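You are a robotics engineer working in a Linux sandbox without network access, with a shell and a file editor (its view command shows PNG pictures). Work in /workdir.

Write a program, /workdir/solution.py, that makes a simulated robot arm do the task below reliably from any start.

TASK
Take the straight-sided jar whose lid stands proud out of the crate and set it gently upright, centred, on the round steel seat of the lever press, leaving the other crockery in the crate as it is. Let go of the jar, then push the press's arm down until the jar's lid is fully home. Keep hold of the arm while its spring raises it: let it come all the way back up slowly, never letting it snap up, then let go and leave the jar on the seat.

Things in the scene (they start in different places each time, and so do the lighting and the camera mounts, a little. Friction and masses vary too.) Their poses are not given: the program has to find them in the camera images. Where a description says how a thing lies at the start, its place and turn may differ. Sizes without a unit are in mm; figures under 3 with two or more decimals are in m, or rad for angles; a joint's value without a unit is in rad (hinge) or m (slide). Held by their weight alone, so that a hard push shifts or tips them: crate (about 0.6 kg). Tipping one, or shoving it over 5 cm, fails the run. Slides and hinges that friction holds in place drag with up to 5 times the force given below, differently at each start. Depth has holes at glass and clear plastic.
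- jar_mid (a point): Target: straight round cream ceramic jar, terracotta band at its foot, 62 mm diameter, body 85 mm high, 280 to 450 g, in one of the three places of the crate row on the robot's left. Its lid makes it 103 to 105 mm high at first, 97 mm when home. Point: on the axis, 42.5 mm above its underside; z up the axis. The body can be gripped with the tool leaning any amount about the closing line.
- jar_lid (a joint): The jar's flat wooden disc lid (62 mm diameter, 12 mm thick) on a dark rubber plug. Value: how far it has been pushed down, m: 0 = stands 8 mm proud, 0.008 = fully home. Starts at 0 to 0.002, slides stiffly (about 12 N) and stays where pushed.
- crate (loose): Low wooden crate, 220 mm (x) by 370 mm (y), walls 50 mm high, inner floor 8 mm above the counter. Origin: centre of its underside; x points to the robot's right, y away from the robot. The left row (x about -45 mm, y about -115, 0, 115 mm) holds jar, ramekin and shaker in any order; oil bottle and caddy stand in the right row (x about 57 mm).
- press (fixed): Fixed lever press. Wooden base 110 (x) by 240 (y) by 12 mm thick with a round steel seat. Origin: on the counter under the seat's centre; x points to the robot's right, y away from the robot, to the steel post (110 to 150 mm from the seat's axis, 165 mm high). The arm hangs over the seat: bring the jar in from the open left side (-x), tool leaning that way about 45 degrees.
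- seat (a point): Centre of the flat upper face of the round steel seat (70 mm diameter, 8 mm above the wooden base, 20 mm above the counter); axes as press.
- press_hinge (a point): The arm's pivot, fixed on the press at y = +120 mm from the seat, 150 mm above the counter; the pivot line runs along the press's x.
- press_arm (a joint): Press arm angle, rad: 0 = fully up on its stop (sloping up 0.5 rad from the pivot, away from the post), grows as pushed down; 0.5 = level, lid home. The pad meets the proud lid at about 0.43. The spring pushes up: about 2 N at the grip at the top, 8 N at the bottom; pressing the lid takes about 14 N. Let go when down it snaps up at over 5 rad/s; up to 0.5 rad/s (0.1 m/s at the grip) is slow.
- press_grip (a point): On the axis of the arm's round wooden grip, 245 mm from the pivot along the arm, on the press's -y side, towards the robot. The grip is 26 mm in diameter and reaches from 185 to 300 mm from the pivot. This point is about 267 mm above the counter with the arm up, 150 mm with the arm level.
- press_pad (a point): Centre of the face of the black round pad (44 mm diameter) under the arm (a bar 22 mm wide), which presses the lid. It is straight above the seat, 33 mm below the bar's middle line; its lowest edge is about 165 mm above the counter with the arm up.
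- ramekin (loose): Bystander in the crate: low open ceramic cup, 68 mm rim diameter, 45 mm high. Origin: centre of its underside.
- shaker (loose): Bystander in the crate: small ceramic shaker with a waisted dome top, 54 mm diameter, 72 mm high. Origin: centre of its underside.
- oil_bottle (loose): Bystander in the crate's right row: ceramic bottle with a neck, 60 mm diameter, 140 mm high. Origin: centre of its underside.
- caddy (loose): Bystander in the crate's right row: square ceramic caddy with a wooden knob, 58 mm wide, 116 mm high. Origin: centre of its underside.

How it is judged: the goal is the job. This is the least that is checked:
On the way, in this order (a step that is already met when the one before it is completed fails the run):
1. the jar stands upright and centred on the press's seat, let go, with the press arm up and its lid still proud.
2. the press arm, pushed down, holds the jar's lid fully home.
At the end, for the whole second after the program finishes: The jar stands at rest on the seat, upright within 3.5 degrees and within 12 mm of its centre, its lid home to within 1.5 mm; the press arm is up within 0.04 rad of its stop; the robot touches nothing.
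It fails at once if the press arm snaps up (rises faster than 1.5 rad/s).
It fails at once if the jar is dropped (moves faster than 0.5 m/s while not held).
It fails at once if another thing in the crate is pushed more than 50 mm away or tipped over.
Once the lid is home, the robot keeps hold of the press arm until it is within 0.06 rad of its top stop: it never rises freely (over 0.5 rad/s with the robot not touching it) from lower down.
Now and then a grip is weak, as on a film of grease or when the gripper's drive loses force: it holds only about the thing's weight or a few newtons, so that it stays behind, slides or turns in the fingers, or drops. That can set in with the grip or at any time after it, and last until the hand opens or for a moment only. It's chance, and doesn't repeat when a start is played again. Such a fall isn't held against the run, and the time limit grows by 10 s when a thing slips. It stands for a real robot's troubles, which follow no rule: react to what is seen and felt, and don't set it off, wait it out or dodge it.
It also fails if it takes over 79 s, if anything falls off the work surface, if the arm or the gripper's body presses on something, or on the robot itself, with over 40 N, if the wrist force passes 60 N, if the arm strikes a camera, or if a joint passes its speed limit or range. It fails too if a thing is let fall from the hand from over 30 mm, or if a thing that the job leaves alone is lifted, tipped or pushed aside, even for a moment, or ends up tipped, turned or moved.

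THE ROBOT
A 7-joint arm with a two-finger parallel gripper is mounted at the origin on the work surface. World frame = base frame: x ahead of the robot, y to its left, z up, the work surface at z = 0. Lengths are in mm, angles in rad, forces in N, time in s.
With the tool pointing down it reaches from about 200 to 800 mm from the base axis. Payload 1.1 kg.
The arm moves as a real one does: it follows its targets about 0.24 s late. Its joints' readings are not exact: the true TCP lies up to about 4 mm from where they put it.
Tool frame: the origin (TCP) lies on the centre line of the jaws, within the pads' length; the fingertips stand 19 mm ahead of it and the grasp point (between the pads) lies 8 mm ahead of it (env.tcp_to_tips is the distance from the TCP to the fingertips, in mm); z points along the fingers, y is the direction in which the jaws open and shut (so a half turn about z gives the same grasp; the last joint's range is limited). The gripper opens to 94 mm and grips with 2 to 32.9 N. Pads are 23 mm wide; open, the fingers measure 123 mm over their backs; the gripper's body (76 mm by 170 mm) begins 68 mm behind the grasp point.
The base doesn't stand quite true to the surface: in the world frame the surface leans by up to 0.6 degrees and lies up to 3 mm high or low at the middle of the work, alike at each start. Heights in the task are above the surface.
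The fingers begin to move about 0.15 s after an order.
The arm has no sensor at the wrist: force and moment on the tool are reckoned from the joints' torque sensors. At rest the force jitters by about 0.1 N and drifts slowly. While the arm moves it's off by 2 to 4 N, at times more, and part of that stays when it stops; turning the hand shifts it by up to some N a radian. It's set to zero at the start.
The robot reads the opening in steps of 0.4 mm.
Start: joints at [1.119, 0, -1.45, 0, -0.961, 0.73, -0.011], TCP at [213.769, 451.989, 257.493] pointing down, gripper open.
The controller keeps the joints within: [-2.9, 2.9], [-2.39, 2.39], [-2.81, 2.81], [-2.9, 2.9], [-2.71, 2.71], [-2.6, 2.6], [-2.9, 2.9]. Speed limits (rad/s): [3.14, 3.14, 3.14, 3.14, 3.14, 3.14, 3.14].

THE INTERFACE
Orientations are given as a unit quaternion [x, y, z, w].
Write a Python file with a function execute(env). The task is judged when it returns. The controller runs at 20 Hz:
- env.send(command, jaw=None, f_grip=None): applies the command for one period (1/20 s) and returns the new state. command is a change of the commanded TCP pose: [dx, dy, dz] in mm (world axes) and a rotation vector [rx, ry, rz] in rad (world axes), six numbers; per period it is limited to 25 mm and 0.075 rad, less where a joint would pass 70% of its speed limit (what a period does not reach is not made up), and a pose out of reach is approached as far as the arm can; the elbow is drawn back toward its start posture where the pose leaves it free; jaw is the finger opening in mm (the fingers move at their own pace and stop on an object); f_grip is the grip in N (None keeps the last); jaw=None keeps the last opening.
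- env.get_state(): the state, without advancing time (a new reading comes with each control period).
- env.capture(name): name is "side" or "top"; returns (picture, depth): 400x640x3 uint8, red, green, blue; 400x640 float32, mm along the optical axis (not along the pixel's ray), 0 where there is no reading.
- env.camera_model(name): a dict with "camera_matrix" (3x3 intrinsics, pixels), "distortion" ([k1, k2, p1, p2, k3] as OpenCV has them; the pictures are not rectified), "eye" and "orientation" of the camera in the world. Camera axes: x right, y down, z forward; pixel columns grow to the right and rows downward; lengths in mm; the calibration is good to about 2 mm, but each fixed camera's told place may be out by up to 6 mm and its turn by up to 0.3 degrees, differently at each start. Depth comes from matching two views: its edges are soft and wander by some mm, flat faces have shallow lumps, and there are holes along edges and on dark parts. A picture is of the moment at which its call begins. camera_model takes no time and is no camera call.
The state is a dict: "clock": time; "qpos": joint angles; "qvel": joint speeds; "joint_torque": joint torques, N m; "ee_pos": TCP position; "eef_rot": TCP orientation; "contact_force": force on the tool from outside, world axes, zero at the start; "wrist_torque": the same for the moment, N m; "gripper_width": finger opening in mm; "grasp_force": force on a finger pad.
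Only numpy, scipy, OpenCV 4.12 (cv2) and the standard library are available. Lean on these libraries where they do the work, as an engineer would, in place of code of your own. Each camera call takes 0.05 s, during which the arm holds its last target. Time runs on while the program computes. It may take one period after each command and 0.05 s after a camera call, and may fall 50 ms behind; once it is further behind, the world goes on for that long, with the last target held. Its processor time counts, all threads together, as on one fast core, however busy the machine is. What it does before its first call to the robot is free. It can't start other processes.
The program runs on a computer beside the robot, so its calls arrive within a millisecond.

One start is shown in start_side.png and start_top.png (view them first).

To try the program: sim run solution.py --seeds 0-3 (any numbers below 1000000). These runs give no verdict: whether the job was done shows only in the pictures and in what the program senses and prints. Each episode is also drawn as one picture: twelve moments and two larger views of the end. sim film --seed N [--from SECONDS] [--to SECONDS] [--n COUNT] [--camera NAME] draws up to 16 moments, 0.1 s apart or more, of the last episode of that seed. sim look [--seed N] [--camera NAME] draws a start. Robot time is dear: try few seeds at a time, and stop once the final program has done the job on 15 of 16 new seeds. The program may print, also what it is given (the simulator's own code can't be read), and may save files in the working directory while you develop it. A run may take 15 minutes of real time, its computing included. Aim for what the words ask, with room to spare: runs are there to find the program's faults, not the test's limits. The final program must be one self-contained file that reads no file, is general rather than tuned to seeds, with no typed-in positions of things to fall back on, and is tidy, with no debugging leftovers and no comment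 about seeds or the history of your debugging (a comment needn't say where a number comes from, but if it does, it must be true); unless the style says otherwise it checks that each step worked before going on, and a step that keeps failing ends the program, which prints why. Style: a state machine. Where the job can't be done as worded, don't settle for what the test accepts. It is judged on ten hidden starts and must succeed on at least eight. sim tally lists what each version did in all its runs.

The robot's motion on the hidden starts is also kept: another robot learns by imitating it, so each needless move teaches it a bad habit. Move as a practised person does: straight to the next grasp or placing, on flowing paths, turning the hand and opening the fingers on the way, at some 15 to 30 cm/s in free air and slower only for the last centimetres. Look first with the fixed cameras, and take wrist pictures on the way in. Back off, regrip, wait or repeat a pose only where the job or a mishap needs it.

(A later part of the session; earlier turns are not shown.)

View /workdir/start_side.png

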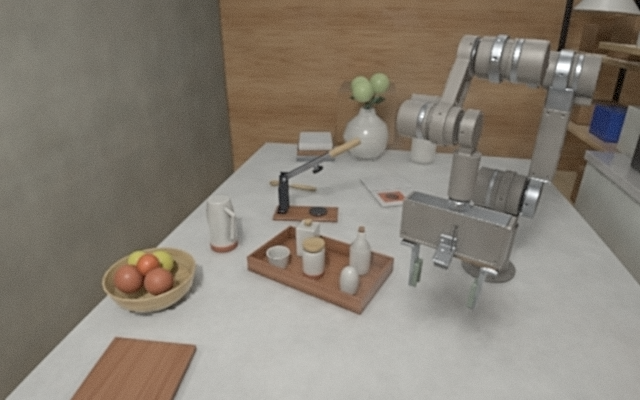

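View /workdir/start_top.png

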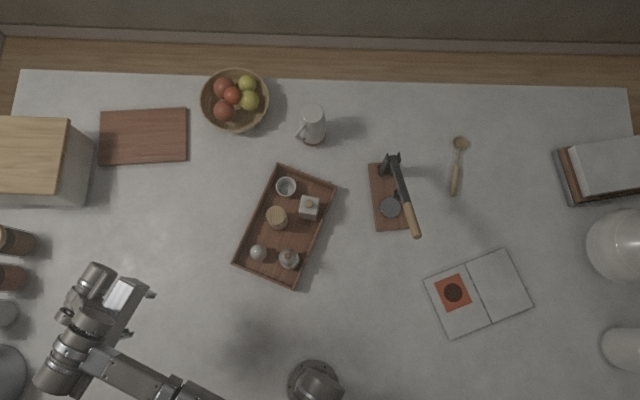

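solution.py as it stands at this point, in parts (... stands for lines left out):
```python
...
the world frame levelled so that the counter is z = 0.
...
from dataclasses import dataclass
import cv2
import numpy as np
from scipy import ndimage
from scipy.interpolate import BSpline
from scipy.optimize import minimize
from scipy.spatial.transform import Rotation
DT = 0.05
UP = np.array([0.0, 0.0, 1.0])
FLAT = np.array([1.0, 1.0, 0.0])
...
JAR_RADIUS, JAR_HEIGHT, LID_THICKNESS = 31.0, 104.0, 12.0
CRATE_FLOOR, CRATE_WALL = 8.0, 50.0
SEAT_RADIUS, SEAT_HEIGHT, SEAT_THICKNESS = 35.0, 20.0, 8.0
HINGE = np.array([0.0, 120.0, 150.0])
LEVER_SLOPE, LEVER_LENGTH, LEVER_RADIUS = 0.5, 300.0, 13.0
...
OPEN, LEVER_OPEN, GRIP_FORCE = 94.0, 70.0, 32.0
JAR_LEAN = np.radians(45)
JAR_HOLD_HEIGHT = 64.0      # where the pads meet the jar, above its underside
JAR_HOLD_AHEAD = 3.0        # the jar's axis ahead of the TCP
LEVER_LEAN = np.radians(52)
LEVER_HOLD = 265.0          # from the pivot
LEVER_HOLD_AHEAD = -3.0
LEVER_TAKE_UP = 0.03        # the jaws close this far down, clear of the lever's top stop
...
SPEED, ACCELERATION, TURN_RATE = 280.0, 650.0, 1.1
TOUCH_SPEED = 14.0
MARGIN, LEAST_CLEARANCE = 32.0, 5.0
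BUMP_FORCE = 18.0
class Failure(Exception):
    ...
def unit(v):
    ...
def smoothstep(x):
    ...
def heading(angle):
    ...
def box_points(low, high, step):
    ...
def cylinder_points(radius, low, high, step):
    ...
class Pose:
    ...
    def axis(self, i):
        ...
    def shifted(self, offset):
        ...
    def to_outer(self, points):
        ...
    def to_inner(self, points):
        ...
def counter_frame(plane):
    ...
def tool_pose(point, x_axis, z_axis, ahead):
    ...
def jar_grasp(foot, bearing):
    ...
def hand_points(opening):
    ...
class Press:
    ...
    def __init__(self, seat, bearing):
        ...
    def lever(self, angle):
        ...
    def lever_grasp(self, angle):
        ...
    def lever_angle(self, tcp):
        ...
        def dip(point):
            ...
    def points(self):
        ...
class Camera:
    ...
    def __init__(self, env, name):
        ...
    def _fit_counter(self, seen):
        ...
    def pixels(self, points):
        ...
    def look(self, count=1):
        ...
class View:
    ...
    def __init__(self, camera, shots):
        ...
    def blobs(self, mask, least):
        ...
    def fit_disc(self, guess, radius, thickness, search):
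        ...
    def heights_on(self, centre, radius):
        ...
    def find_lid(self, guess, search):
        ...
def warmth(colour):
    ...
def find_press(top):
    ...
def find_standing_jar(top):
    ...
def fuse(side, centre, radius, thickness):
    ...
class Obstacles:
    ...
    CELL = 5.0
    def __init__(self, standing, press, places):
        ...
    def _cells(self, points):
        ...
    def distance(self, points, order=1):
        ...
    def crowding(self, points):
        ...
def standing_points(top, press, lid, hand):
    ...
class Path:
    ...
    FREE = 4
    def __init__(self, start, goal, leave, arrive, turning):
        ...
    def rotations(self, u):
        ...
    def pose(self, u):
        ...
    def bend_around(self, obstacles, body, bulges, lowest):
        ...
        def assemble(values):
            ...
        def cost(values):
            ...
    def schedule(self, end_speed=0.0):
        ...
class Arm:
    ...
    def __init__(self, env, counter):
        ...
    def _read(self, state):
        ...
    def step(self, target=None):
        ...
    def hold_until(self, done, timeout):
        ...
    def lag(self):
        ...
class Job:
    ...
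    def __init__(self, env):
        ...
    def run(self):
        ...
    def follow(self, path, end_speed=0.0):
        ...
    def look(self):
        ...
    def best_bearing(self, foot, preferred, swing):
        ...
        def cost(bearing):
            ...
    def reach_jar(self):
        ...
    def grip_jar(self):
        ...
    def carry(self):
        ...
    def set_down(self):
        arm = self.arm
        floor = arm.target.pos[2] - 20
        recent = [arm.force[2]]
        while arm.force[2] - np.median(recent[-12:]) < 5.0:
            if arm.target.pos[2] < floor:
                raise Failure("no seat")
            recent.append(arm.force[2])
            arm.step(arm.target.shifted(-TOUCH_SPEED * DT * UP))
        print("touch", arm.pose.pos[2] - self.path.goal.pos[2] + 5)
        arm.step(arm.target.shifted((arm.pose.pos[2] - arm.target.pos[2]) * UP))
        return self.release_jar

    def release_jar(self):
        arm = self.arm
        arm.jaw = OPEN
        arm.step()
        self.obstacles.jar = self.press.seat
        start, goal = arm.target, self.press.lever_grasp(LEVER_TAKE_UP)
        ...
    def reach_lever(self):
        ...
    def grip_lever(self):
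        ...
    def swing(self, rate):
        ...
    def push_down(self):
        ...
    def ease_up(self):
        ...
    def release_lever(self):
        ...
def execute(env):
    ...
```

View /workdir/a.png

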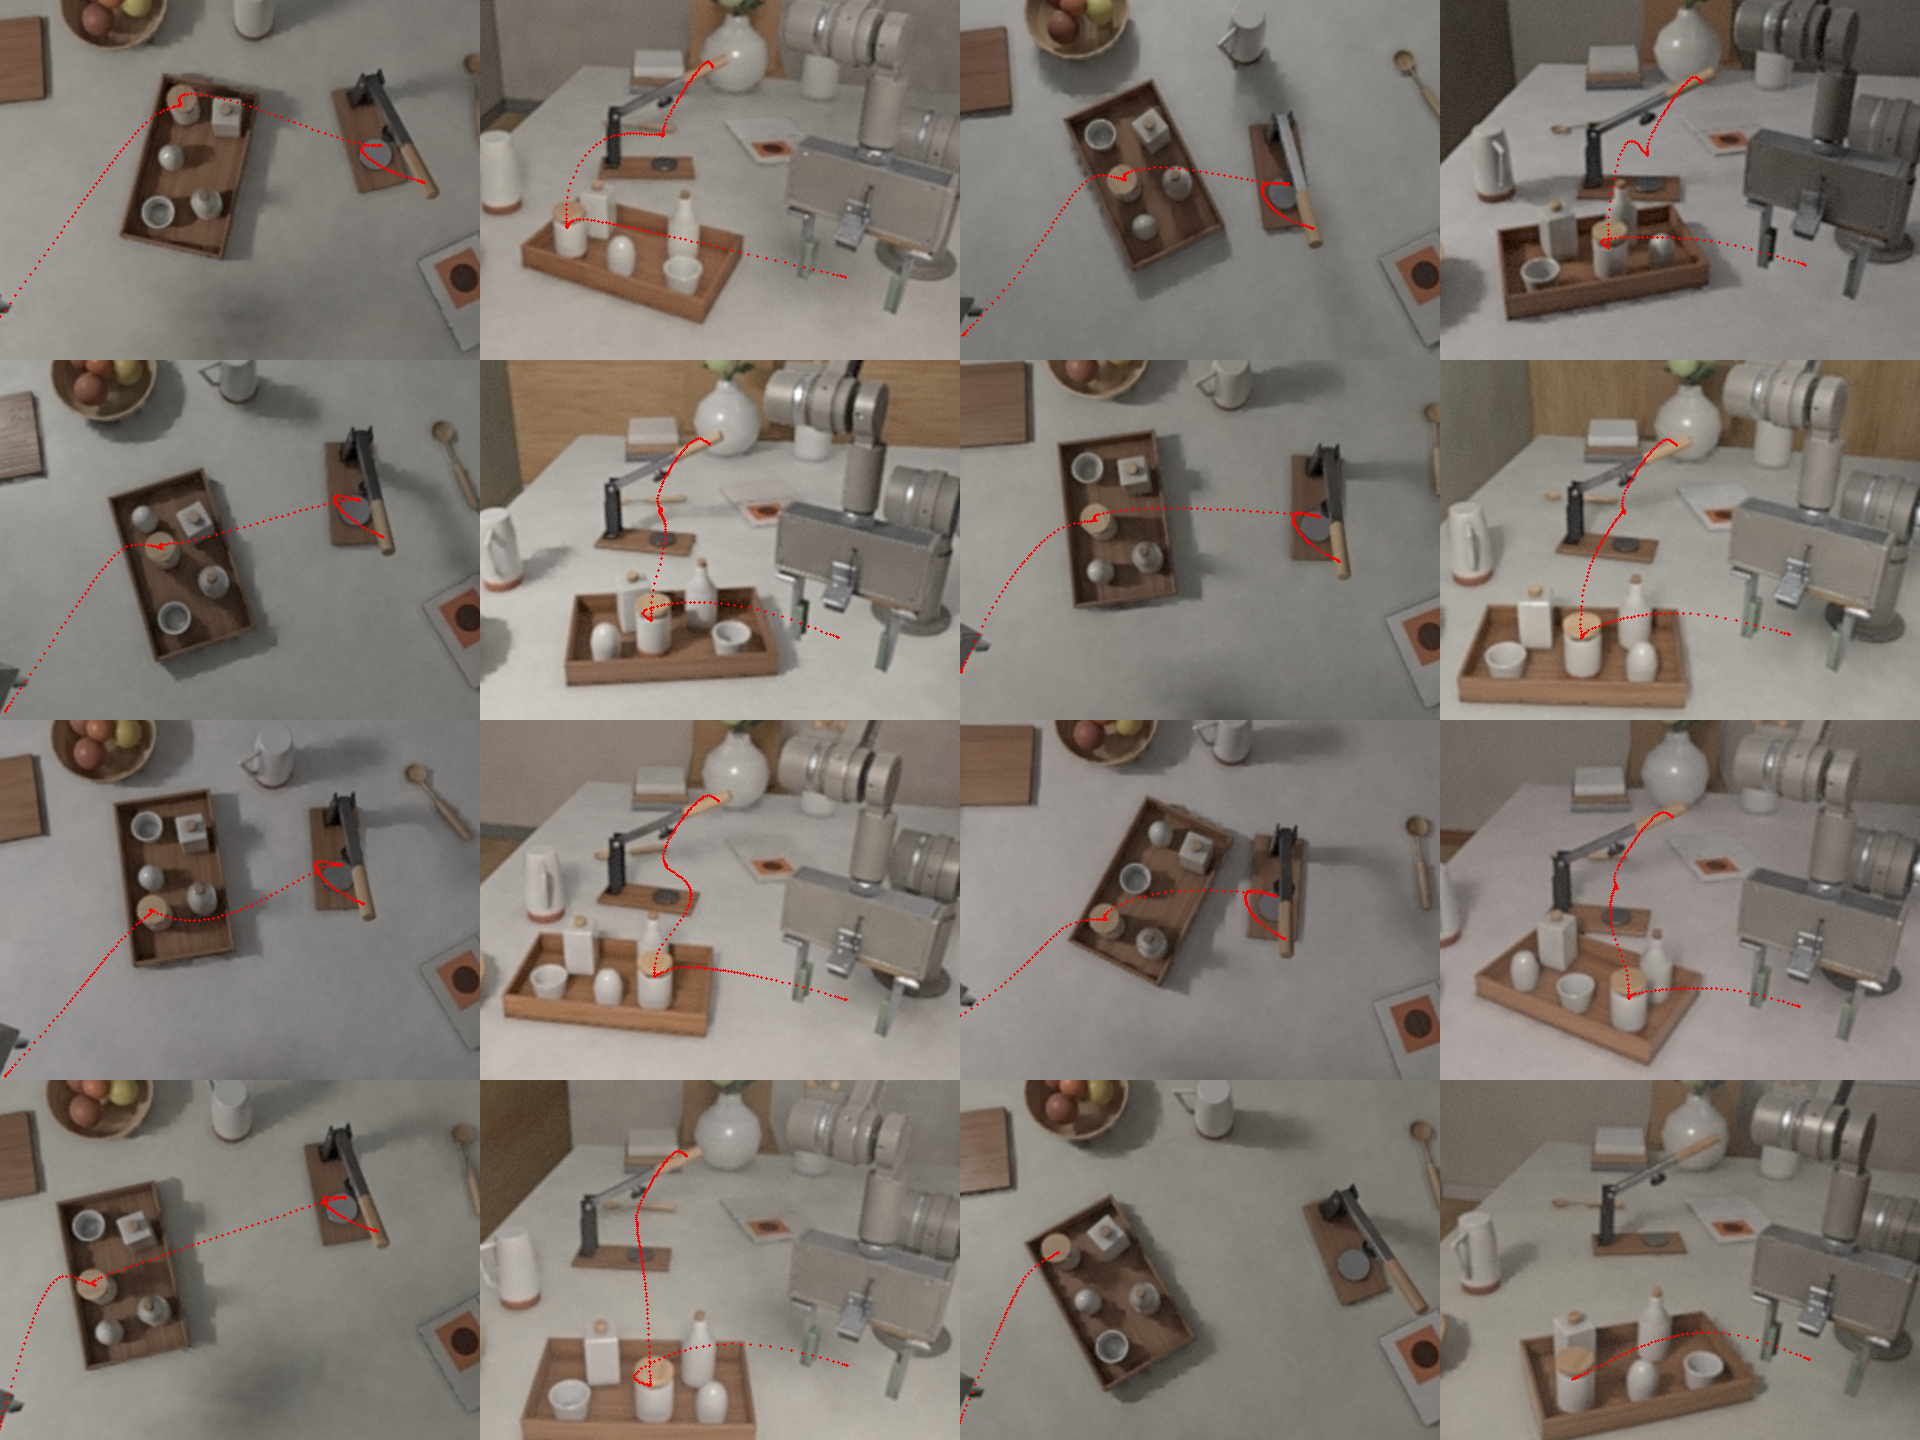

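```bash
cd /workdir; cat > prof.py <<'E'
exec(open('off.py').read().split('ims=[]')[0])
ob=Path.bend_around
def ba(s,o,body,*a):
    r=ob(s,o,body,*a);u=np.linspace(0,1,21)
    print(' '.join('%3d'%min(99,o.distance(s.pose(x).to_outer(body)).min()) for x in u), '| %.0f'%s.clearance,'zmax %.0f'%max(s.pose(x).pos[2] for x in u));return r
Path.bend_around=ba
S.print=lambda *a:None
S.LEAST_CLEARANCE=0.1
for i,d in enumerate(load()):
    print('--',i);j=Job(Fake(d))
    for n in('look','reach_jar','grip_jar','carry','release_jar')[:5 if i==0 else 3]: getattr(j,n)()
E
python3 prof.py; cat solution.py shim.py > devrun.py; sim run devrun.py --seeds 3
```

```text
-- 0
 26  68  24  65  87  99  99  99  99  97  92  80  61  47  38  33  26  19  16  16  12 | 12 zmax 259
 22  23  27  28  21  14  12  10  26  16  28  49  78  91  67  38  16  19  25  22  21 | 9 zmax 206
 16  15  16  21  28  29  29  26  28  25  26  27  30  34  34  35  37  34  28  23  23 | 16 zmax 295
-- 1
 19  31  16  28  49  61  70  82  87  74  63  54  46  38  31  25  19  17  15  16  16 | 16 zmax 258
 23  23  24  34  39  31  26  12   9  19  11  12  33  40  41  27   8  16  24  22  21 | 8 zmax 225
-- 2
 26  46  14  25  49  71  86  92  97  85  73  63  53  43  35  27  20  14  12  12  10 | 10 zmax 260
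 18  20  23  24  18  11   6  13  19  26  39  63  75  90  72  42  21  20  25  22  22 | 7 zmax 193
-- 3
 28  53  22  18  31  48  66  76  76  80  86  75  64  53  43  33  24  18  16  16  16 | 16 zmax 257
 26  37  40  42  40  34  25  21  28  26  41  63  82  99  71  43  23  24  26  21  22 | 21 zmax 144
-- 4
 19  34  23  32  44  55  61  68  70  75  85  83  71  60  49  38  27  20  16  16  14 | 14 zmax 258
 19  23  25  28  32  25  16   2  17  11  18  47  57  69  68  39  16  17  24  22  22 | 3 zmax 222
-- 5
 22  32  28  20  26  34  43  38  39  44  47  49  50  46  38  30  22  18  16  16  12 | 13 zmax 263
 20  26  28  31  32  28  22  20  25  32  35  32  27  20  25  29  17  21  26  21  22 | 18 zmax 154
-- 6
 21  35  20  18  20  37  54  69  78  68  59  49  41  35  30  25  20  17  16  16  16 | 16 zmax 256
 19  20  24  35  35  28  24  26  26  27  55  79  99  99  86  54  30  23  26  23  24 | 20 zmax 143
-- 7
 23  35  21  18  20  33  47  53  51  57  62  65  65  56  45  34  24  19  16  16  11 | 11 zmax 263
 21  21  24  32  23  12   5  15  16  27  42  68  99  99  99  62  31  20  26  23  21 | 3 zmax 184
-- 8
 27  22  32  22  21  27  34  39  39  45  50  52  54  50  39  28  19  17  16  16  15 | 15 zmax 256
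 22  30  33  29  27  24  19  17  24  29  31  43  61  86  64  40  22  23  26  22  20 | 17 zmax 152
-- 9
 26  53  19  38  63  72  83  97  99  99  92  79  66  54  43  33  24  19  16  16  16 | 16 zmax 260
 23  23  25  27  28  24  19  18  18  22  20  33  37  57  67  39  22  22  26  22  20 | 17 zmax 163
-- 10
 23  31  15  40  68  94  99  99  86  72  60  49  41  34  28  23  18  16  15  16  14 | 15 zmax 257
 22  26  28  31  24  14   8  11  20  35  65  79  96  99  95  56  25  20  25  22  22 | 7 zmax 196
-- 11
 99  99  99  99  99  99  99  99  99  99  94  87  70  54  41  31  23  19  16  16  16 | 16 zmax 258
 25  29  32  40  43  35  26  24  21  19  23  25  32  47  53  34  22  22  26  23  24 | 20 zmax 150
seed 3: ran (21.49 s, 0.24 s of it while the program computed)
  peaks (forces smoothed over 0.04 s; joint_speed as a share of its limit): {'wrist_N': 43.13, 'joint_speed': 0.31}
  printed:
      0.1 s  look
      0.1 s  reach_jar
    bearing -0.514285714285714
    clearance 15.731056564362078
      3.4 s  grip_jar
    bearing 0.0
      3.8 s  carry
    clearance 20.917425976045177
    in hand [ 1.9 -3.   0.4] -0.4373779296875 [-1.4  3.  -0. ]
      6.6 s  set_down
    touch -1.9710687836135605
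      7.6 s  release_jar
      7.9 s  reach_lever
    clearance 14.554599502213648
    on seat [-12.7  13.7 102.3]
     10.8 s  grip_lever
     11.3 s  push_down
     15.8 s  ease_up
     18.7 s  release_lever
    /workdir/logs/2363939120.pkl
seed 3 drawn, picture: /workdir/pics/film_14_3.png
1 run
```

View /workdir/pics/film_14_3.png

```bash
cd /workdir; cat > show.py <<'E'
import sys,pickle,glob,os,numpy as np,cv2
from scipy.spatial.transform import Rotation as R
np.set_printoptions(precision=1,suppress=True,linewidth=200,floatmode='fixed')
f=sys.argv[1]
if f=='last': f=max(glob.glob('logs/*'),key=os.path.getmtime)
log,caps,m=pickle.load(open(f,'rb'))
t0,t1,k=float(sys.argv[2]),float(sys.argv[3]),int(sys.argv[4])
for l in [l for l in log if t0<=l['clock']<=t1][::k]:
    Rl=R.from_rotvec([0,0,l['bear']])*R.from_rotvec([l['ang']-.5,0,0])
    if l['name'] in('push_down','ease_up','grip_lever','release_lever'):
        print('%.2f %s cmd %.3f meas %.3f'%(l['clock'],l['name'][:6],l['ang'],l['ma']),'F',Rl.inv().apply(l['contact_force']-l['zero']),'e',Rl.inv().apply(l['pos']-l['tgt']),'give',l['give'],'w %.1f g %.1f'%(l['gripper_width'],l['grasp_force']))
    else: print('%.2f %s'%(l['clock'],l['name'][:9]),l['pos'],'e',l['pos']-l['tgt'],'F',l['contact_force'],'M',l['wrist_torque']*10,'w %.1f g %.1f'%(l['gripper_width'],l['grasp_force']))
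ims=[cv2.resize(c[2][0][100:320,200:480,::-1],None,fx=2.2,fy=2.2,interpolation=cv2.INTER_CUBIC) for c in caps[7:-2]]
while len(ims)%3: ims.append(ims[0]*0)
cv2.imwrite('a.png',np.vstack([np.hstack(ims[i:i+3]) for i in range(0,len(ims),3)]))
E
python3 show.py last 3 8.2 2;python3 show.py last 10.7 20 2
```

View /workdir/a.png

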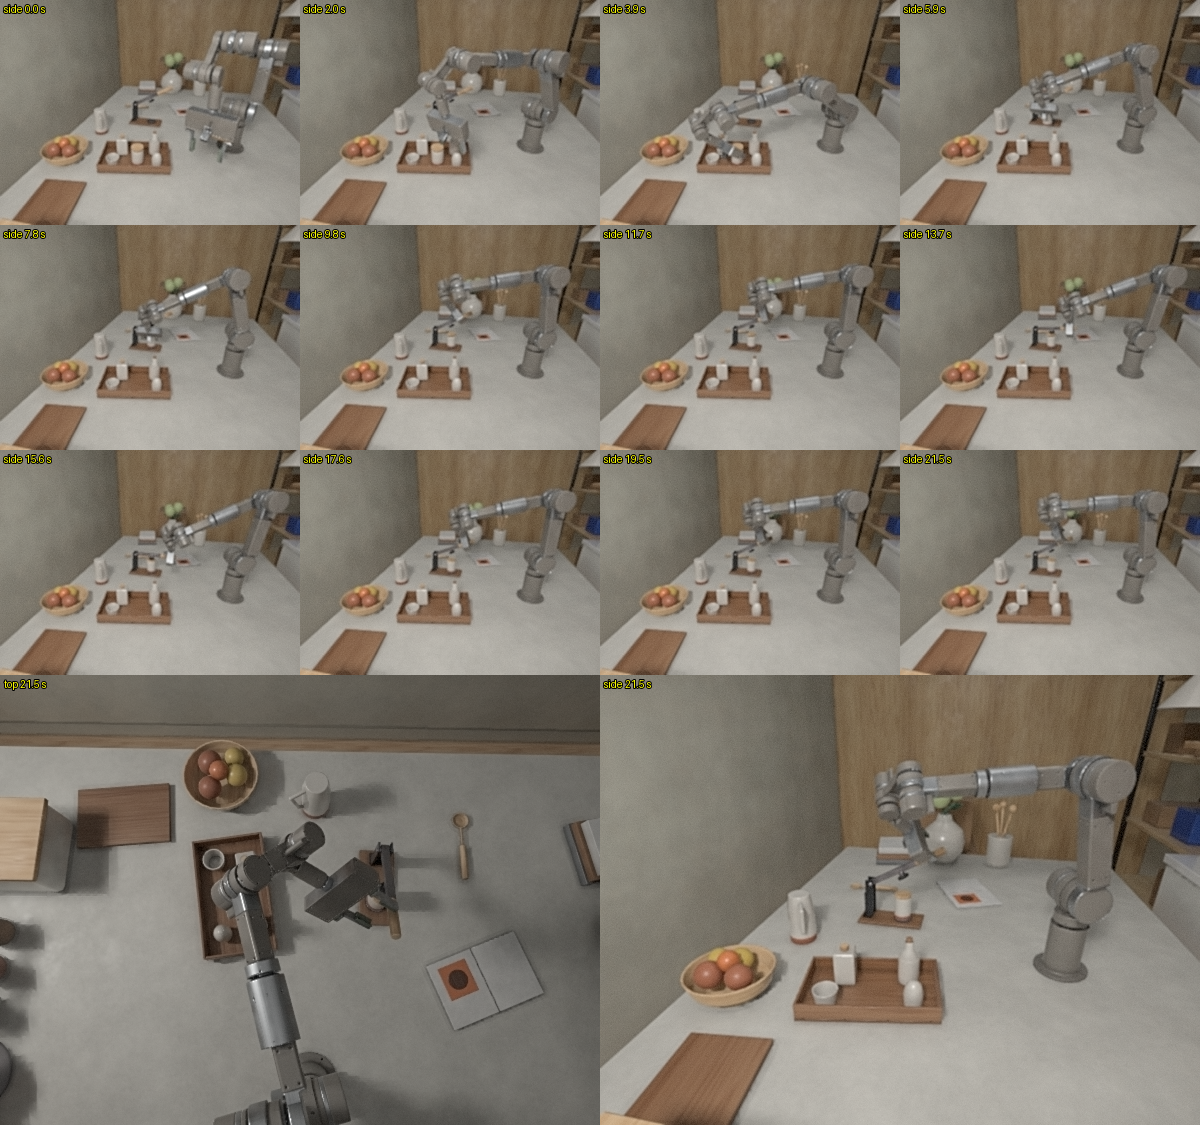

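```text
3.04 reach_jar [535.4 294.1  96.2] e [ 9.5 18.0 16.8] F [ 0.3 -0.3 -1.3] M [ 4.1 -2.5  0.3] w 94.1 g 0.0
3.14 reach_jar [532.9 286.3  88.4] e [ 8.8 13.4 12.6] F [ 0.1 -1.1 -1.3] M [ 4.0 -2.6  0.7] w 94.1 g 0.0
3.24 reach_jar [530.6 280.5  82.4] e [7.3 9.0 8.3] F [-0.3 -1.1 -1.3] M [ 4.1 -2.6  0.2] w 94.1 g 0.0
3.34 reach_jar [528.1 276.0  78.5] e [4.8 4.5 4.3] F [-1.1 -0.7 -2.3] M [ 4.7 -2.8 -0.3] w 94.1 g 0.0
3.44 reach_jar [526.3 273.5  76.6] e [3.0 2.0 2.5] F [-0.8 -1.2 -1.8] M [ 4.4 -2.6  0.1] w 94.1 g 0.0
3.54 grip_jar [525.4 272.3  76.0] e [2.1 0.8 1.9] F [ 0.1 -1.0 -1.4] M [ 4.2 -2.7  0.5] w 94.1 g 0.0
3.64 grip_jar [524.5 272.2  75.5] e [1.2 0.7 1.4] F [-0.4 -0.8 -2.1] M [ 4.7 -2.9  0.1] w 89.7 g 0.0
3.74 grip_jar [524.1 272.1  75.2] e [0.8 0.6 1.1] F [-0.5 -0.5 -2.0] M [ 4.6 -2.8 -0.0] w 71.8 g 0.0
3.84 grip_jar [523.8 272.0  75.1] e [0.5 0.5 1.0] F [-0.7 -0.6 -2.3] M [ 5.1 -3.1 -0.2] w 61.8 g 32.0
3.94 carry [523.8 272.0  75.1] e [ 0.5  0.5 -2.0] F [-0.7  0.0 -2.1] M [ 5.6 -3.0 -0.6] w 61.8 g 32.0
4.04 carry [523.8 272.0  75.2] e [ 0.5  0.5 -8.6] F [-0.8 -0.8 -5.9] M [ 8.8 -5.1 -0.1] w 61.8 g 32.0
4.14 carry [523.6 271.9  76.5] e [  0.2   0.9 -18.5] F [-0.9 -1.0 -6.7] M [ 9.3 -5.4 -0.2] w 61.8 g 32.0
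4.24 carry [522.4 271.4  81.6] e [ -1.4   3.6 -29.8] F [-0.3 -0.8 -7.1] M [ 9.6 -5.8  0.2] w 61.8 g 32.0
4.34 carry [520.5 270.5  90.9] e [ -4.3  10.5 -32.8] F [-2.1 -1.7 -7.8] M [10.1 -5.5 -0.6] w 61.8 g 32.0
4.44 carry [521.9 267.7 104.7] e [ -4.8  21.9 -28.0] F [-0.9 -0.2 -5.9] M [ 9.4 -5.3 -0.4] w 61.8 g 32.0
4.54 carry [525.4 261.4 119.9] e [ -3.7  37.7 -19.1] F [-0.9 -0.1 -6.7] M [10.2 -6.0 -0.3] w 61.8 g 32.0
4.64 carry [528.4 248.5 131.8] e [ -3.2  50.8 -10.5] F [-1.3  2.1 -6.4] M [10.2 -5.5 -1.5] w 61.8 g 32.0
4.74 carry [530.7 229.4 138.6] e [-2.8 57.0 -5.2] F [-0.8  1.1 -6.5] M [ 9.8 -5.2 -1.0] w 61.8 g 32.0
4.84 carry [533.1 206.9 143.1] e [-1.9 59.2 -1.0] F [-0.1  0.7 -5.4] M [ 8.9 -4.6 -0.3] w 61.8 g 32.0
4.94 carry [535.1 183.1 145.9] e [-1.0 59.8  2.4] F [-1.5 -0.4 -6.5] M [ 9.6 -4.6 -0.6] w 61.8 g 32.0
5.04 carry [536.7 158.8 147.2] e [-0.1 59.9  4.9] F [ 0.5  0.1 -6.3] M [ 9.8 -4.4  0.3] w 61.8 g 32.0
5.14 carry [537.9 134.4 147.3] e [ 0.6 60.0  6.9] F [-0.3  0.5 -6.1] M [10.0 -3.7 -0.3] w 61.8 g 32.0
5.24 carry [538.7 109.9 146.5] e [ 1.3 60.2  8.6] F [-0.2  1.1 -5.4] M [10.0 -3.1 -0.6] w 61.8 g 32.0
5.34 carry [539.3  85.4 145.1] e [ 2.0 60.7  9.9] F [-0.6  0.1 -6.7] M [10.8 -2.8 -0.4] w 61.8 g 32.0
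5.44 carry [539.7  60.6 143.0] e [ 2.5 61.5 11.1] F [ 0.6  0.6 -5.6] M [10.2 -2.2  0.3] w 61.8 g 32.0
5.54 carry [539.6  35.4 140.6] e [ 2.8 62.6 12.2] F [-0.2  0.5 -6.6] M [10.8 -1.7 -0.4] w 61.8 g 32.0
5.64 carry [538.8   9.4 137.8] e [ 2.6 63.6 13.3] F [-0.1 -0.0 -6.1] M [10.6 -1.3 -0.1] w 61.8 g 32.0
5.74 carry [537.5 -17.2 134.6] e [ 2.0 64.6 14.3] F [-1.0  0.1 -5.2] M [ 9.9 -0.4 -0.8] w 61.8 g 32.0
5.84 carry [537.0 -43.9 130.9] e [ 2.3 65.5 14.8] F [-2.2 -0.3 -6.2] M [10.6 -0.3 -1.5] w 61.8 g 32.0
5.94 carry [536.5 -71.0 127.0] e [ 2.6 65.9 15.0] F [ 0.0  0.1 -5.9] M [10.5 -0.5 -0.0] w 61.8 g 32.0
6.09 carry [ 534.9 -109.9  121.2] e [ 2.2 48.6 12.6] F [-0.6  0.1 -5.8] M [ 9.9 -0.2 -0.6] w 61.8 g 32.0
6.19 carry [ 534.1 -130.5  117.8] e [ 2.1 43.8 11.7] F [ 0.2  0.3 -5.5] M [10.2 -0.4  0.1] w 61.8 g 32.0
6.29 carry [ 533.1 -149.5  114.9] e [ 1.5 35.8 11.5] F [ 0.9 -1.1 -5.1] M [ 9.4 -0.4  0.8] w 61.8 g 32.0
6.39 carry [ 532.7 -165.6  111.8] e [ 1.3 26.7 12.1] F [-0.7  0.4 -5.7] M [10.0 -0.3 -0.7] w 61.8 g 32.0
6.49 carry [ 532.3 -178.0  107.9] e [ 1.1 17.5 12.9] F [-0.9 -0.3 -5.8] M [10.0 -0.1 -0.8] w 61.8 g 32.0
6.59 carry [ 532.2 -186.6  105.0] e [ 1.0  9.4 13.7] F [-0.3  0.6 -4.7] M [ 9.5  0.0 -0.4] w 61.8 g 32.0
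6.69 set_down [ 532.6 -191.5  102.0] e [ 1.4  4.5 11.6] F [-1.1  0.3 -4.1] M [ 8.9 -0.1 -0.9] w 61.8 g 32.0
6.79 set_down [ 532.1 -193.7   97.6] e [1.0 2.3 8.6] F [-1.1 -0.1 -5.2] M [ 9.8  0.0 -0.9] w 61.8 g 32.0
6.89 set_down [ 531.7 -194.7   93.9] e [0.5 1.3 6.3] F [-1.1 -0.1 -5.7] M [10.1 -0.0 -0.9] w 61.8 g 32.0
6.99 set_down [ 531.6 -195.1   91.4] e [0.4 0.9 5.2] F [-1.2 -1.0 -5.1] M [ 9.6  0.0 -0.9] w 61.8 g 32.0
7.09 set_down [ 531.7 -195.2   89.5] e [0.5 0.7 4.6] F [-1.1 -1.6 -4.6] M [ 9.3  0.1 -0.8] w 61.8 g 32.0
7.19 set_down [ 531.8 -195.3   87.8] e [0.6 0.7 4.4] F [-0.8 -1.3 -5.0] M [ 9.6 -0.1 -0.4] w 61.8 g 32.0
7.29 set_down [ 531.9 -195.3   86.2] e [0.7 0.7 4.2] F [-0.9 -1.7 -5.1] M [ 9.5 -0.0 -0.5] w 61.8 g 32.0
7.39 set_down [ 532.0 -195.3   84.7] e [0.9 0.7 4.1] F [-1.4 -1.3 -5.3] M [ 9.7  0.0 -1.0] w 61.8 g 32.0
7.49 set_down [ 532.3 -195.8   84.2] e [1.1 0.2 5.0] F [-2.0 -0.7 -0.6] M [ 4.6  1.6 -1.8] w 61.8 g 32.0
7.59 set_down [ 532.6 -196.4   84.1] e [ 1.4 -0.4 -0.0] F [-1.3  1.0  6.3] M [-1.7  2.8 -1.4] w 61.8 g 32.0
7.69 release_j [ 532.7 -196.7   84.1] e [ 1.5 -0.7 -0.0] F [-0.7  1.8  6.0] M [-0.6  1.9 -0.7] w 61.8 g 32.0
7.79 release_j [ 532.5 -196.7   83.7] e [ 1.3 -0.8 -0.4] F [-1.2 -0.4 -3.0] M [ 6.1  0.2 -0.6] w 66.2 g 0.0
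7.89 release_j [ 531.8 -197.1   84.0] e [ 0.6 -1.1 -0.2] F [-0.2 -0.9 -2.2] M [ 5.6 -0.2 -0.1] w 83.7 g 0.0
7.99 reach_lev [ 531.1 -197.3   84.0] e [-0.1 -3.3 -2.1] F [-0.2 -0.6 -2.0] M [ 5.5 -0.3 -0.1] w 92.6 g 0.0
8.09 reach_lev [ 529.8 -197.0   83.4] e [-1.5 -7.6 -7.3] F [-0.1 -1.1 -1.9] M [ 5.3 -0.2 -0.0] w 93.7 g 0.0
8.19 reach_lev [ 528.0 -196.7   83.0] e [ -3.2 -15.0 -15.5] F [ 0.0 -2.6 -3.1] M [ 5.6 -0.4  0.2] w 94.1 g 0.0
10.74 reach_lev [ 416.5 -196.8  272.8] e [1.1 5.5 4.5] F [ 0.9 -1.5 -1.9] M [ 5.1 -2.7  1.2] w 69.9 g 0.0
10.84 reach_lev [ 415.8 -199.6  270.9] e [0.4 2.7 2.6] F [-0.1 -0.8 -0.8] M [ 4.7 -1.9  0.4] w 69.9 g 0.0
10.94 grip_l cmd 0.030 meas 0.024 F [-0.3 -0.0  0.3] e [-1.4 -0.6  1.5] give [0.0 0.0 0.0] w 69.9 g 0.0
11.04 grip_l cmd 0.030 meas 0.026 F [-0.0  0.2  0.1] e [-0.8 -0.4  1.2] give [0.0 0.0 0.0] w 65.5 g 0.0
11.14 grip_l cmd 0.030 meas 0.026 F [-0.1  0.5  0.1] e [-0.6 -0.3  1.0] give [0.0 0.0 0.0] w 48.0 g 0.0
11.24 grip_l cmd 0.030 meas 0.025 F [11.4  0.6 -1.2] e [-0.1 -0.3  1.2] give [0.0 0.0 0.0] w 27.9 g 5.2
11.34 push_d cmd 0.034 meas 0.022 F [-3.6  0.8 -0.4] e [ 0.9 -0.3  3.2] give [0.0 0.0 0.0] w 24.6 g 31.5
11.44 push_d cmd 0.054 meas 0.022 F [-4.6  0.5 -0.8] e [ 0.9 -0.2  8.4] give [0.0 0.0 0.0] w 24.6 g 31.5
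11.54 push_d cmd 0.090 meas 0.031 F [-4.6 -0.2  0.3] e [ 0.9  0.0 15.5] give [0.0 0.0 0.0] w 24.6 g 31.4
11.64 push_d cmd 0.139 meas 0.053 F [-10.2  -1.0   2.4] e [ 0.9  0.5 22.9] give [-0.0  0.0  0.0] w 24.6 g 31.1
11.74 push_d cmd 0.189 meas 0.087 F [-16.8  -1.4   1.8] e [ 1.4  0.8 27.1] give [-0.5  0.0  0.0] w 24.6 g 30.7
11.84 push_d cmd 0.239 meas 0.127 F [-17.1  -1.8   2.6] e [ 2.0  1.0 29.8] give [-1.2  0.0  0.0] w 24.6 g 30.6
11.94 push_d cmd 0.281 meas 0.171 F [-16.4  -1.5   3.8] e [ 2.7  0.8 29.2] give [-1.9  0.0  0.0] w 24.6 g 30.7
12.04 push_d cmd 0.311 meas 0.215 F [-13.3  -3.3   3.6] e [ 3.2  0.4 25.5] give [-2.5  0.0  0.0] w 24.6 g 30.8
12.14 push_d cmd 0.333 meas 0.255 F [-8.9 -0.9  3.2] e [ 3.5 -0.0 20.8] give [-2.9  0.0  0.0] w 24.6 g 31.0
12.24 push_d cmd 0.349 meas 0.288 F [-0.5  0.9  3.7] e [ 3.5 -0.4 16.2] give [-3.1  0.0  0.0] w 24.6 g 31.2
12.34 push_d cmd 0.360 meas 0.314 F [2.0 1.8 4.5] e [ 3.5 -0.6 12.4] give [-3.1  0.0  0.0] w 24.6 g 31.4
12.44 push_d cmd 0.369 meas 0.331 F [6.6 2.0 4.5] e [ 3.4 -0.7 10.0] give [-3.1  0.0  0.0] w 24.6 g 31.6
12.54 push_d cmd 0.375 meas 0.344 F [7.9 2.4 3.9] e [ 3.2 -0.8  8.2] give [-2.9  0.0  0.0] w 24.6 g 31.7
12.64 push_d cmd 0.381 meas 0.354 F [8.9 3.3 3.7] e [ 3.0 -0.8  7.0] give [-2.8  0.0  0.0] w 24.6 g 31.7
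12.74 push_d cmd 0.387 meas 0.363 F [8.6 2.1 4.0] e [ 2.8 -0.8  6.4] give [-2.5  0.0  0.0] w 24.6 g 31.7
12.84 push_d cmd 0.393 meas 0.370 F [6.9 1.4 5.5] e [ 2.6 -0.8  6.1] give [-2.3  0.0  0.0] w 24.6 g 31.7
12.94 push_d cmd 0.399 meas 0.377 F [6.3 2.2 4.4] e [ 2.5 -0.9  5.9] give [-2.2  0.0  0.0] w 24.6 g 31.6
13.04 push_d cmd 0.405 meas 0.383 F [5.4 1.7 4.3] e [ 2.5 -0.9  5.8] give [-2.2  0.0  0.0] w 24.6 g 31.6
13.14 push_d cmd 0.411 meas 0.389 F [4.9 1.3 4.7] e [ 2.4 -0.9  5.7] give [-2.2  0.0  0.0] w 24.6 g 31.5
13.24 push_d cmd 0.417 meas 0.395 F [6.4 1.7 4.9] e [ 2.4 -0.9  5.7] give [-2.2  0.0  0.0] w 24.6 g 31.6
13.34 push_d cmd 0.423 meas 0.401 F [5.7 1.2 4.5] e [ 2.3 -0.9  5.8] give [-2.1  0.0  0.0] w 24.6 g 31.6
13.44 push_d cmd 0.429 meas 0.407 F [5.4 1.5 5.0] e [ 2.3 -0.9  5.8] give [-2.1  0.0  0.0] w 24.6 g 31.5
13.54 push_d cmd 0.435 meas 0.413 F [4.6 1.8 5.3] e [ 2.3 -0.9  5.7] give [-2.0  0.0  0.0] w 24.6 g 31.5
13.64 push_d cmd 0.441 meas 0.419 F [4.4 2.6 5.3] e [ 2.2 -0.9  5.7] give [-2.0  0.0  0.0] w 24.6 g 31.5
13.74 push_d cmd 0.447 meas 0.425 F [4.9 1.2 5.7] e [ 2.2 -0.9  5.8] give [-2.0  0.0  0.0] w 24.6 g 31.5
13.84 push_d cmd 0.453 meas 0.431 F [4.7 1.4 6.3] e [ 2.2 -1.0  5.8] give [-2.0  0.0  0.0] w 24.6 g 31.5
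13.94 push_d cmd 0.459 meas 0.437 F [3.8 1.1 6.4] e [ 2.2 -1.0  5.8] give [-2.0  0.0  0.0] w 24.6 g 31.5
14.04 push_d cmd 0.465 meas 0.443 F [3.8 1.0 6.3] e [ 2.2 -1.0  5.8] give [-2.0  0.0  0.0] w 24.6 g 31.5
14.14 push_d cmd 0.471 meas 0.449 F [3.6 0.5 6.1] e [ 2.2 -1.0  5.8] give [-2.0  0.0  0.0] w 24.6 g 31.5
14.24 push_d cmd 0.477 meas 0.453 F [ 0.2  0.3 10.1] e [ 2.3 -1.0  6.2] give [-2.0  0.0  0.0] w 24.6 g 31.2
14.34 push_d cmd 0.483 meas 0.457 F [ 0.6  0.3 10.3] e [ 2.2 -0.9  6.9] give [-2.0  0.0  0.0] w 24.6 g 31.3
14.44 push_d cmd 0.489 meas 0.462 F [ 1.7  0.2 10.1] e [ 2.2 -0.9  7.0] give [-2.0  0.0  0.0] w 24.6 g 31.3
14.54 push_d cmd 0.495 meas 0.468 F [ 0.3 -0.9 10.4] e [ 2.2 -1.0  7.0] give [-2.0  0.0  0.0] w 24.6 g 31.3
14.64 push_d cmd 0.501 meas 0.474 F [ 0.7 -2.1  9.7] e [ 2.2 -1.0  7.0] give [-2.0  0.0  0.0] w 24.6 g 31.3
14.74 push_d cmd 0.507 meas 0.480 F [-0.3 -2.0 10.4] e [ 2.2 -1.0  7.0] give [-2.0  0.0  0.0] w 24.6 g 31.2
14.84 push_d cmd 0.513 meas 0.486 F [ 0.8 -1.0 10.4] e [ 2.2 -1.0  7.0] give [-2.0  0.0  0.0] w 24.6 g 31.2
14.94 push_d cmd 0.519 meas 0.492 F [ 0.2 -0.9 10.6] e [ 2.2 -1.0  7.0] give [-2.0  0.0  0.0] w 24.6 g 31.2
15.04 push_d cmd 0.525 meas 0.498 F [ 0.9 -1.7 10.3] e [ 2.2 -1.0  7.1] give [-2.0  0.0  0.0] w 24.6 g 31.2
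15.14 push_d cmd 0.531 meas 0.504 F [ 0.8 -0.8 11.2] e [ 2.2 -1.0  7.0] give [-2.0  0.0  0.0] w 24.6 g 31.2
15.24 push_d cmd 0.537 meas 0.510 F [ 0.3 -0.8 12.5] e [ 2.2 -1.0  7.1] give [-2.0  0.0  0.0] w 24.6 g 31.2
15.34 push_d cmd 0.543 meas 0.516 F [-0.8 -0.4 12.6] e [ 2.2 -1.0  7.2] give [-2.0  0.0  0.0] w 24.6 g 31.1
15.44 push_d cmd 0.549 meas 0.517 F [-5.6 -1.9 18.8] e [ 2.3 -1.0  8.3] give [-2.0  0.0  0.0] w 24.6 g 31.0
15.54 push_d cmd 0.555 meas 0.518 F [-10.7  -3.2  24.0] e [ 2.5 -0.9  9.7] give [-2.1  0.0  0.0] w 24.6 g 30.9
15.64 push_d cmd 0.561 meas 0.519 F [-14.7  -3.9  29.5] e [ 3.0 -0.8 11.1] give [-2.5  0.0  0.0] w 24.6 g 30.7
15.74 push_d cmd 0.567 meas 0.520 F [-17.2  -3.7  33.7] e [ 3.7 -0.7 12.5] give [-3.1  0.0  0.0] w 24.6 g 30.9
15.84 ease_u cmd 0.568 meas 0.520 F [-17.7  -3.8  37.8] e [ 4.5 -0.6 12.6] give [-3.8  0.0  0.0] w 24.6 g 31.3
15.94 ease_u cmd 0.558 meas 0.521 F [-17.0  -5.0  39.7] e [ 5.3 -0.7  9.8] give [-4.6 -0.0  0.0] w 24.9 g 31.5
16.04 ease_u cmd 0.540 meas 0.521 F [-10.2  -5.7  36.7] e [ 5.8 -0.7  5.1] give [-5.2 -0.0  0.0] w 24.9 g 31.8
16.14 ease_u cmd 0.514 meas 0.521 F [-8.0 -6.1 34.1] e [ 6.0 -0.6 -1.8] give [-5.4 -0.1  0.0] w 24.6 g 31.6
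16.24 ease_u cmd 0.481 meas 0.517 F [20.4  2.4  6.6] e [ 5.8 -0.4 -9.4] give [-5.5 -0.2  0.0] w 24.6 g 33.4
16.34 ease_u cmd 0.448 meas 0.495 F [24.5  3.8  4.8] e [  4.9  -0.2 -12.4] give [-4.6 -0.2  0.0] w 24.6 g 33.6
16.44 ease_u cmd 0.415 meas 0.465 F [25.4  2.4  4.7] e [  3.9  -0.1 -13.2] give [-3.6 -0.2  0.0] w 24.6 g 33.8
16.54 ease_u cmd 0.382 meas 0.436 F [22.8  1.8  3.0] e [  3.0  -0.0 -14.2] give [-2.6 -0.2  0.0] w 24.6 g 33.7
16.64 ease_u cmd 0.349 meas 0.406 F [19.5  0.1  4.3] e [  2.1   0.1 -15.1] give [-1.6 -0.2  0.0] w 24.6 g 33.5
16.74 ease_u cmd 0.316 meas 0.376 F [17.2 -0.0  2.6] e [  1.3   0.2 -15.8] give [-0.8 -0.2  0.0] w 24.6 g 33.3
16.84 ease_u cmd 0.283 meas 0.345 F [12.5  0.2  2.9] e [  0.7   0.3 -16.5] give [-0.1 -0.2  0.0] w 24.6 g 33.1
16.94 ease_u cmd 0.250 meas 0.314 F [ 9.2 -1.4  3.2] e [  0.4   0.3 -17.0] give [ 0.3 -0.2  0.0] w 24.6 g 32.9
17.04 ease_u cmd 0.217 meas 0.283 F [ 7.8 -0.8  3.0] e [  0.2   0.4 -17.4] give [ 0.5 -0.2  0.0] w 24.6 g 32.8
17.14 ease_u cmd 0.184 meas 0.251 F [ 5.9 -0.3  2.9] e [  0.1   0.5 -17.6] give [ 0.7 -0.2  0.0] w 24.6 g 32.7
17.24 ease_u cmd 0.151 meas 0.218 F [ 6.1 -1.0  2.0] e [  0.1   0.6 -17.8] give [ 0.7 -0.2  0.0] w 24.6 g 32.7
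17.34 ease_u cmd 0.119 meas 0.187 F [ 8.5 -1.4  2.0] e [  0.0   0.6 -17.9] give [ 0.9 -0.2  0.0] w 24.6 g 32.8
17.44 ease_u cmd 0.094 meas 0.156 F [13.6  0.6  1.9] e [ -0.3   0.5 -16.5] give [ 1.1 -0.2  0.0] w 24.6 g 33.0
17.54 ease_u cmd 0.076 meas 0.128 F [12.3  0.7  0.7] e [ -0.7   0.4 -13.6] give [ 1.6 -0.2  0.0] w 24.6 g 32.9
17.64 ease_u cmd 0.064 meas 0.103 F [11.4  0.5  1.7] e [ -1.1   0.3 -10.4] give [ 2.0 -0.2  0.0] w 24.6 g 32.9
17.74 ease_u cmd 0.054 meas 0.083 F [ 9.4 -0.1  1.9] e [-1.4  0.2 -7.7] give [ 2.4 -0.2  0.0] w 24.6 g 32.8
17.84 ease_u cmd 0.048 meas 0.069 F [7.2 0.0 1.3] e [-1.6  0.1 -5.6] give [ 2.6 -0.2  0.0] w 24.6 g 32.7
17.94 ease_u cmd 0.042 meas 0.058 F [ 6.4 -0.4  1.6] e [-1.7  0.1 -4.3] give [ 2.7 -0.2  0.0] w 24.6 g 32.7
18.04 ease_u cmd 0.036 meas 0.049 F [ 7.2 -1.0  0.9] e [-1.8  0.1 -3.6] give [ 2.8 -0.2  0.0] w 24.6 g 32.6
18.14 ease_u cmd 0.030 meas 0.042 F [ 6.8 -0.4  1.8] e [-1.8  0.1 -3.3] give [ 2.9 -0.2  0.0] w 24.6 g 32.6
18.24 ease_u cmd 0.024 meas 0.035 F [6.3 0.0 2.4] e [-2.0  0.1 -3.2] give [ 3.0 -0.2  0.0] w 24.6 g 32.6
18.34 ease_u cmd 0.018 meas 0.029 F [3.1 0.7 2.5] e [-2.0  0.1 -3.0] give [ 3.1 -0.2  0.0] w 24.6 g 32.4
18.44 ease_u cmd 0.012 meas 0.023 F [ 1.0 -0.1  1.7] e [-1.9  0.2 -3.1] give [ 3.1 -0.2  0.0] w 24.6 g 32.4
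18.54 ease_u cmd 0.006 meas 0.019 F [-1.4 -0.5  1.4] e [-1.9  0.2 -3.5] give [ 3.1 -0.2  0.0] w 24.6 g 32.1
18.64 ease_u cmd -0.000 meas 0.016 F [-3.0  0.2 -3.7] e [-1.8  0.2 -4.4] give [ 3.1 -0.2  0.0] w 24.6 g 32.2
18.74 ease_u cmd -0.006 meas 0.015 F [-3.7 -0.1 -7.9] e [-1.8  0.3 -5.6] give [ 3.1 -0.2  0.0] w 24.6 g 32.3
18.84 releas cmd -0.006 meas 0.014 F [ -3.2   0.8 -11.1] e [-1.8  0.3 -5.4] give [ 3.1 -0.2  0.0] w 24.6 g 32.4
18.94 releas cmd -0.006 meas 0.011 F [ 0.1  2.0 -1.5] e [-1.4  0.4 -4.6] give [ 3.1 -0.2  0.0] w 29.0 g 0.0
19.04 releas cmd -0.006 meas -0.006 F [ 1.0  1.0 -1.3] e [-0.2 -0.1 -0.2] give [ 3.1 -0.2  0.0] w 46.5 g 0.0
19.14 releas cmd -0.006 meas -0.009 F [ 0.8  0.7 -1.7] e [ 0.7 -0.4 -0.0] give [ 3.1 -0.2  0.0] w 65.1 g 0.0
19.24 releas cmd -0.006 meas -0.010 F [ 0.9  0.2 -1.5] e [ 7.2 -0.7 -4.9] give [ 3.1 -0.2  0.0] w 69.6 g 0.0
19.34 releas cmd -0.006 meas -0.016 F [ 0.9  0.4 -0.8] e [ 17.5  -1.4 -11.7] give [ 3.1 -0.2  0.0] w 69.9 g 0.0
19.44 releas cmd -0.006 meas -0.033 F [ 2.1  0.1 -1.4] e [ 26.3  -1.4 -17.0] give [ 3.1 -0.2  0.0] w 69.9 g 0.0
19.54 releas cmd -0.006 meas -0.062 F [ 2.4  0.7 -1.1] e [ 29.2  -0.9 -18.6] give [ 3.1 -0.2  0.0] w 69.9 g 0.0
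19.64 releas cmd -0.006 meas -0.097 F [ 2.1  0.8 -0.9] e [ 26.8  -0.6 -16.4] give [ 3.1 -0.2  0.0] w 69.9 g 0.0
19.74 releas cmd -0.006 meas -0.127 F [ 0.7  0.3 -0.5] e [ 18.4  -0.0 -11.1] give [ 3.1 -0.2  0.0] w 69.9 g 0.0
19.84 releas cmd -0.006 meas -0.149 F [ 1.2  0.6 -0.1] e [ 9.2  0.3 -5.1] give [ 3.1 -0.2  0.0] w 69.9 g 0.0
19.94 releas cmd -0.006 meas -0.161 F [ 0.2  0.1 -0.0] e [ 3.9  0.3 -1.8] give [ 3.1 -0.2  0.0] w 69.9 g 0.0
```

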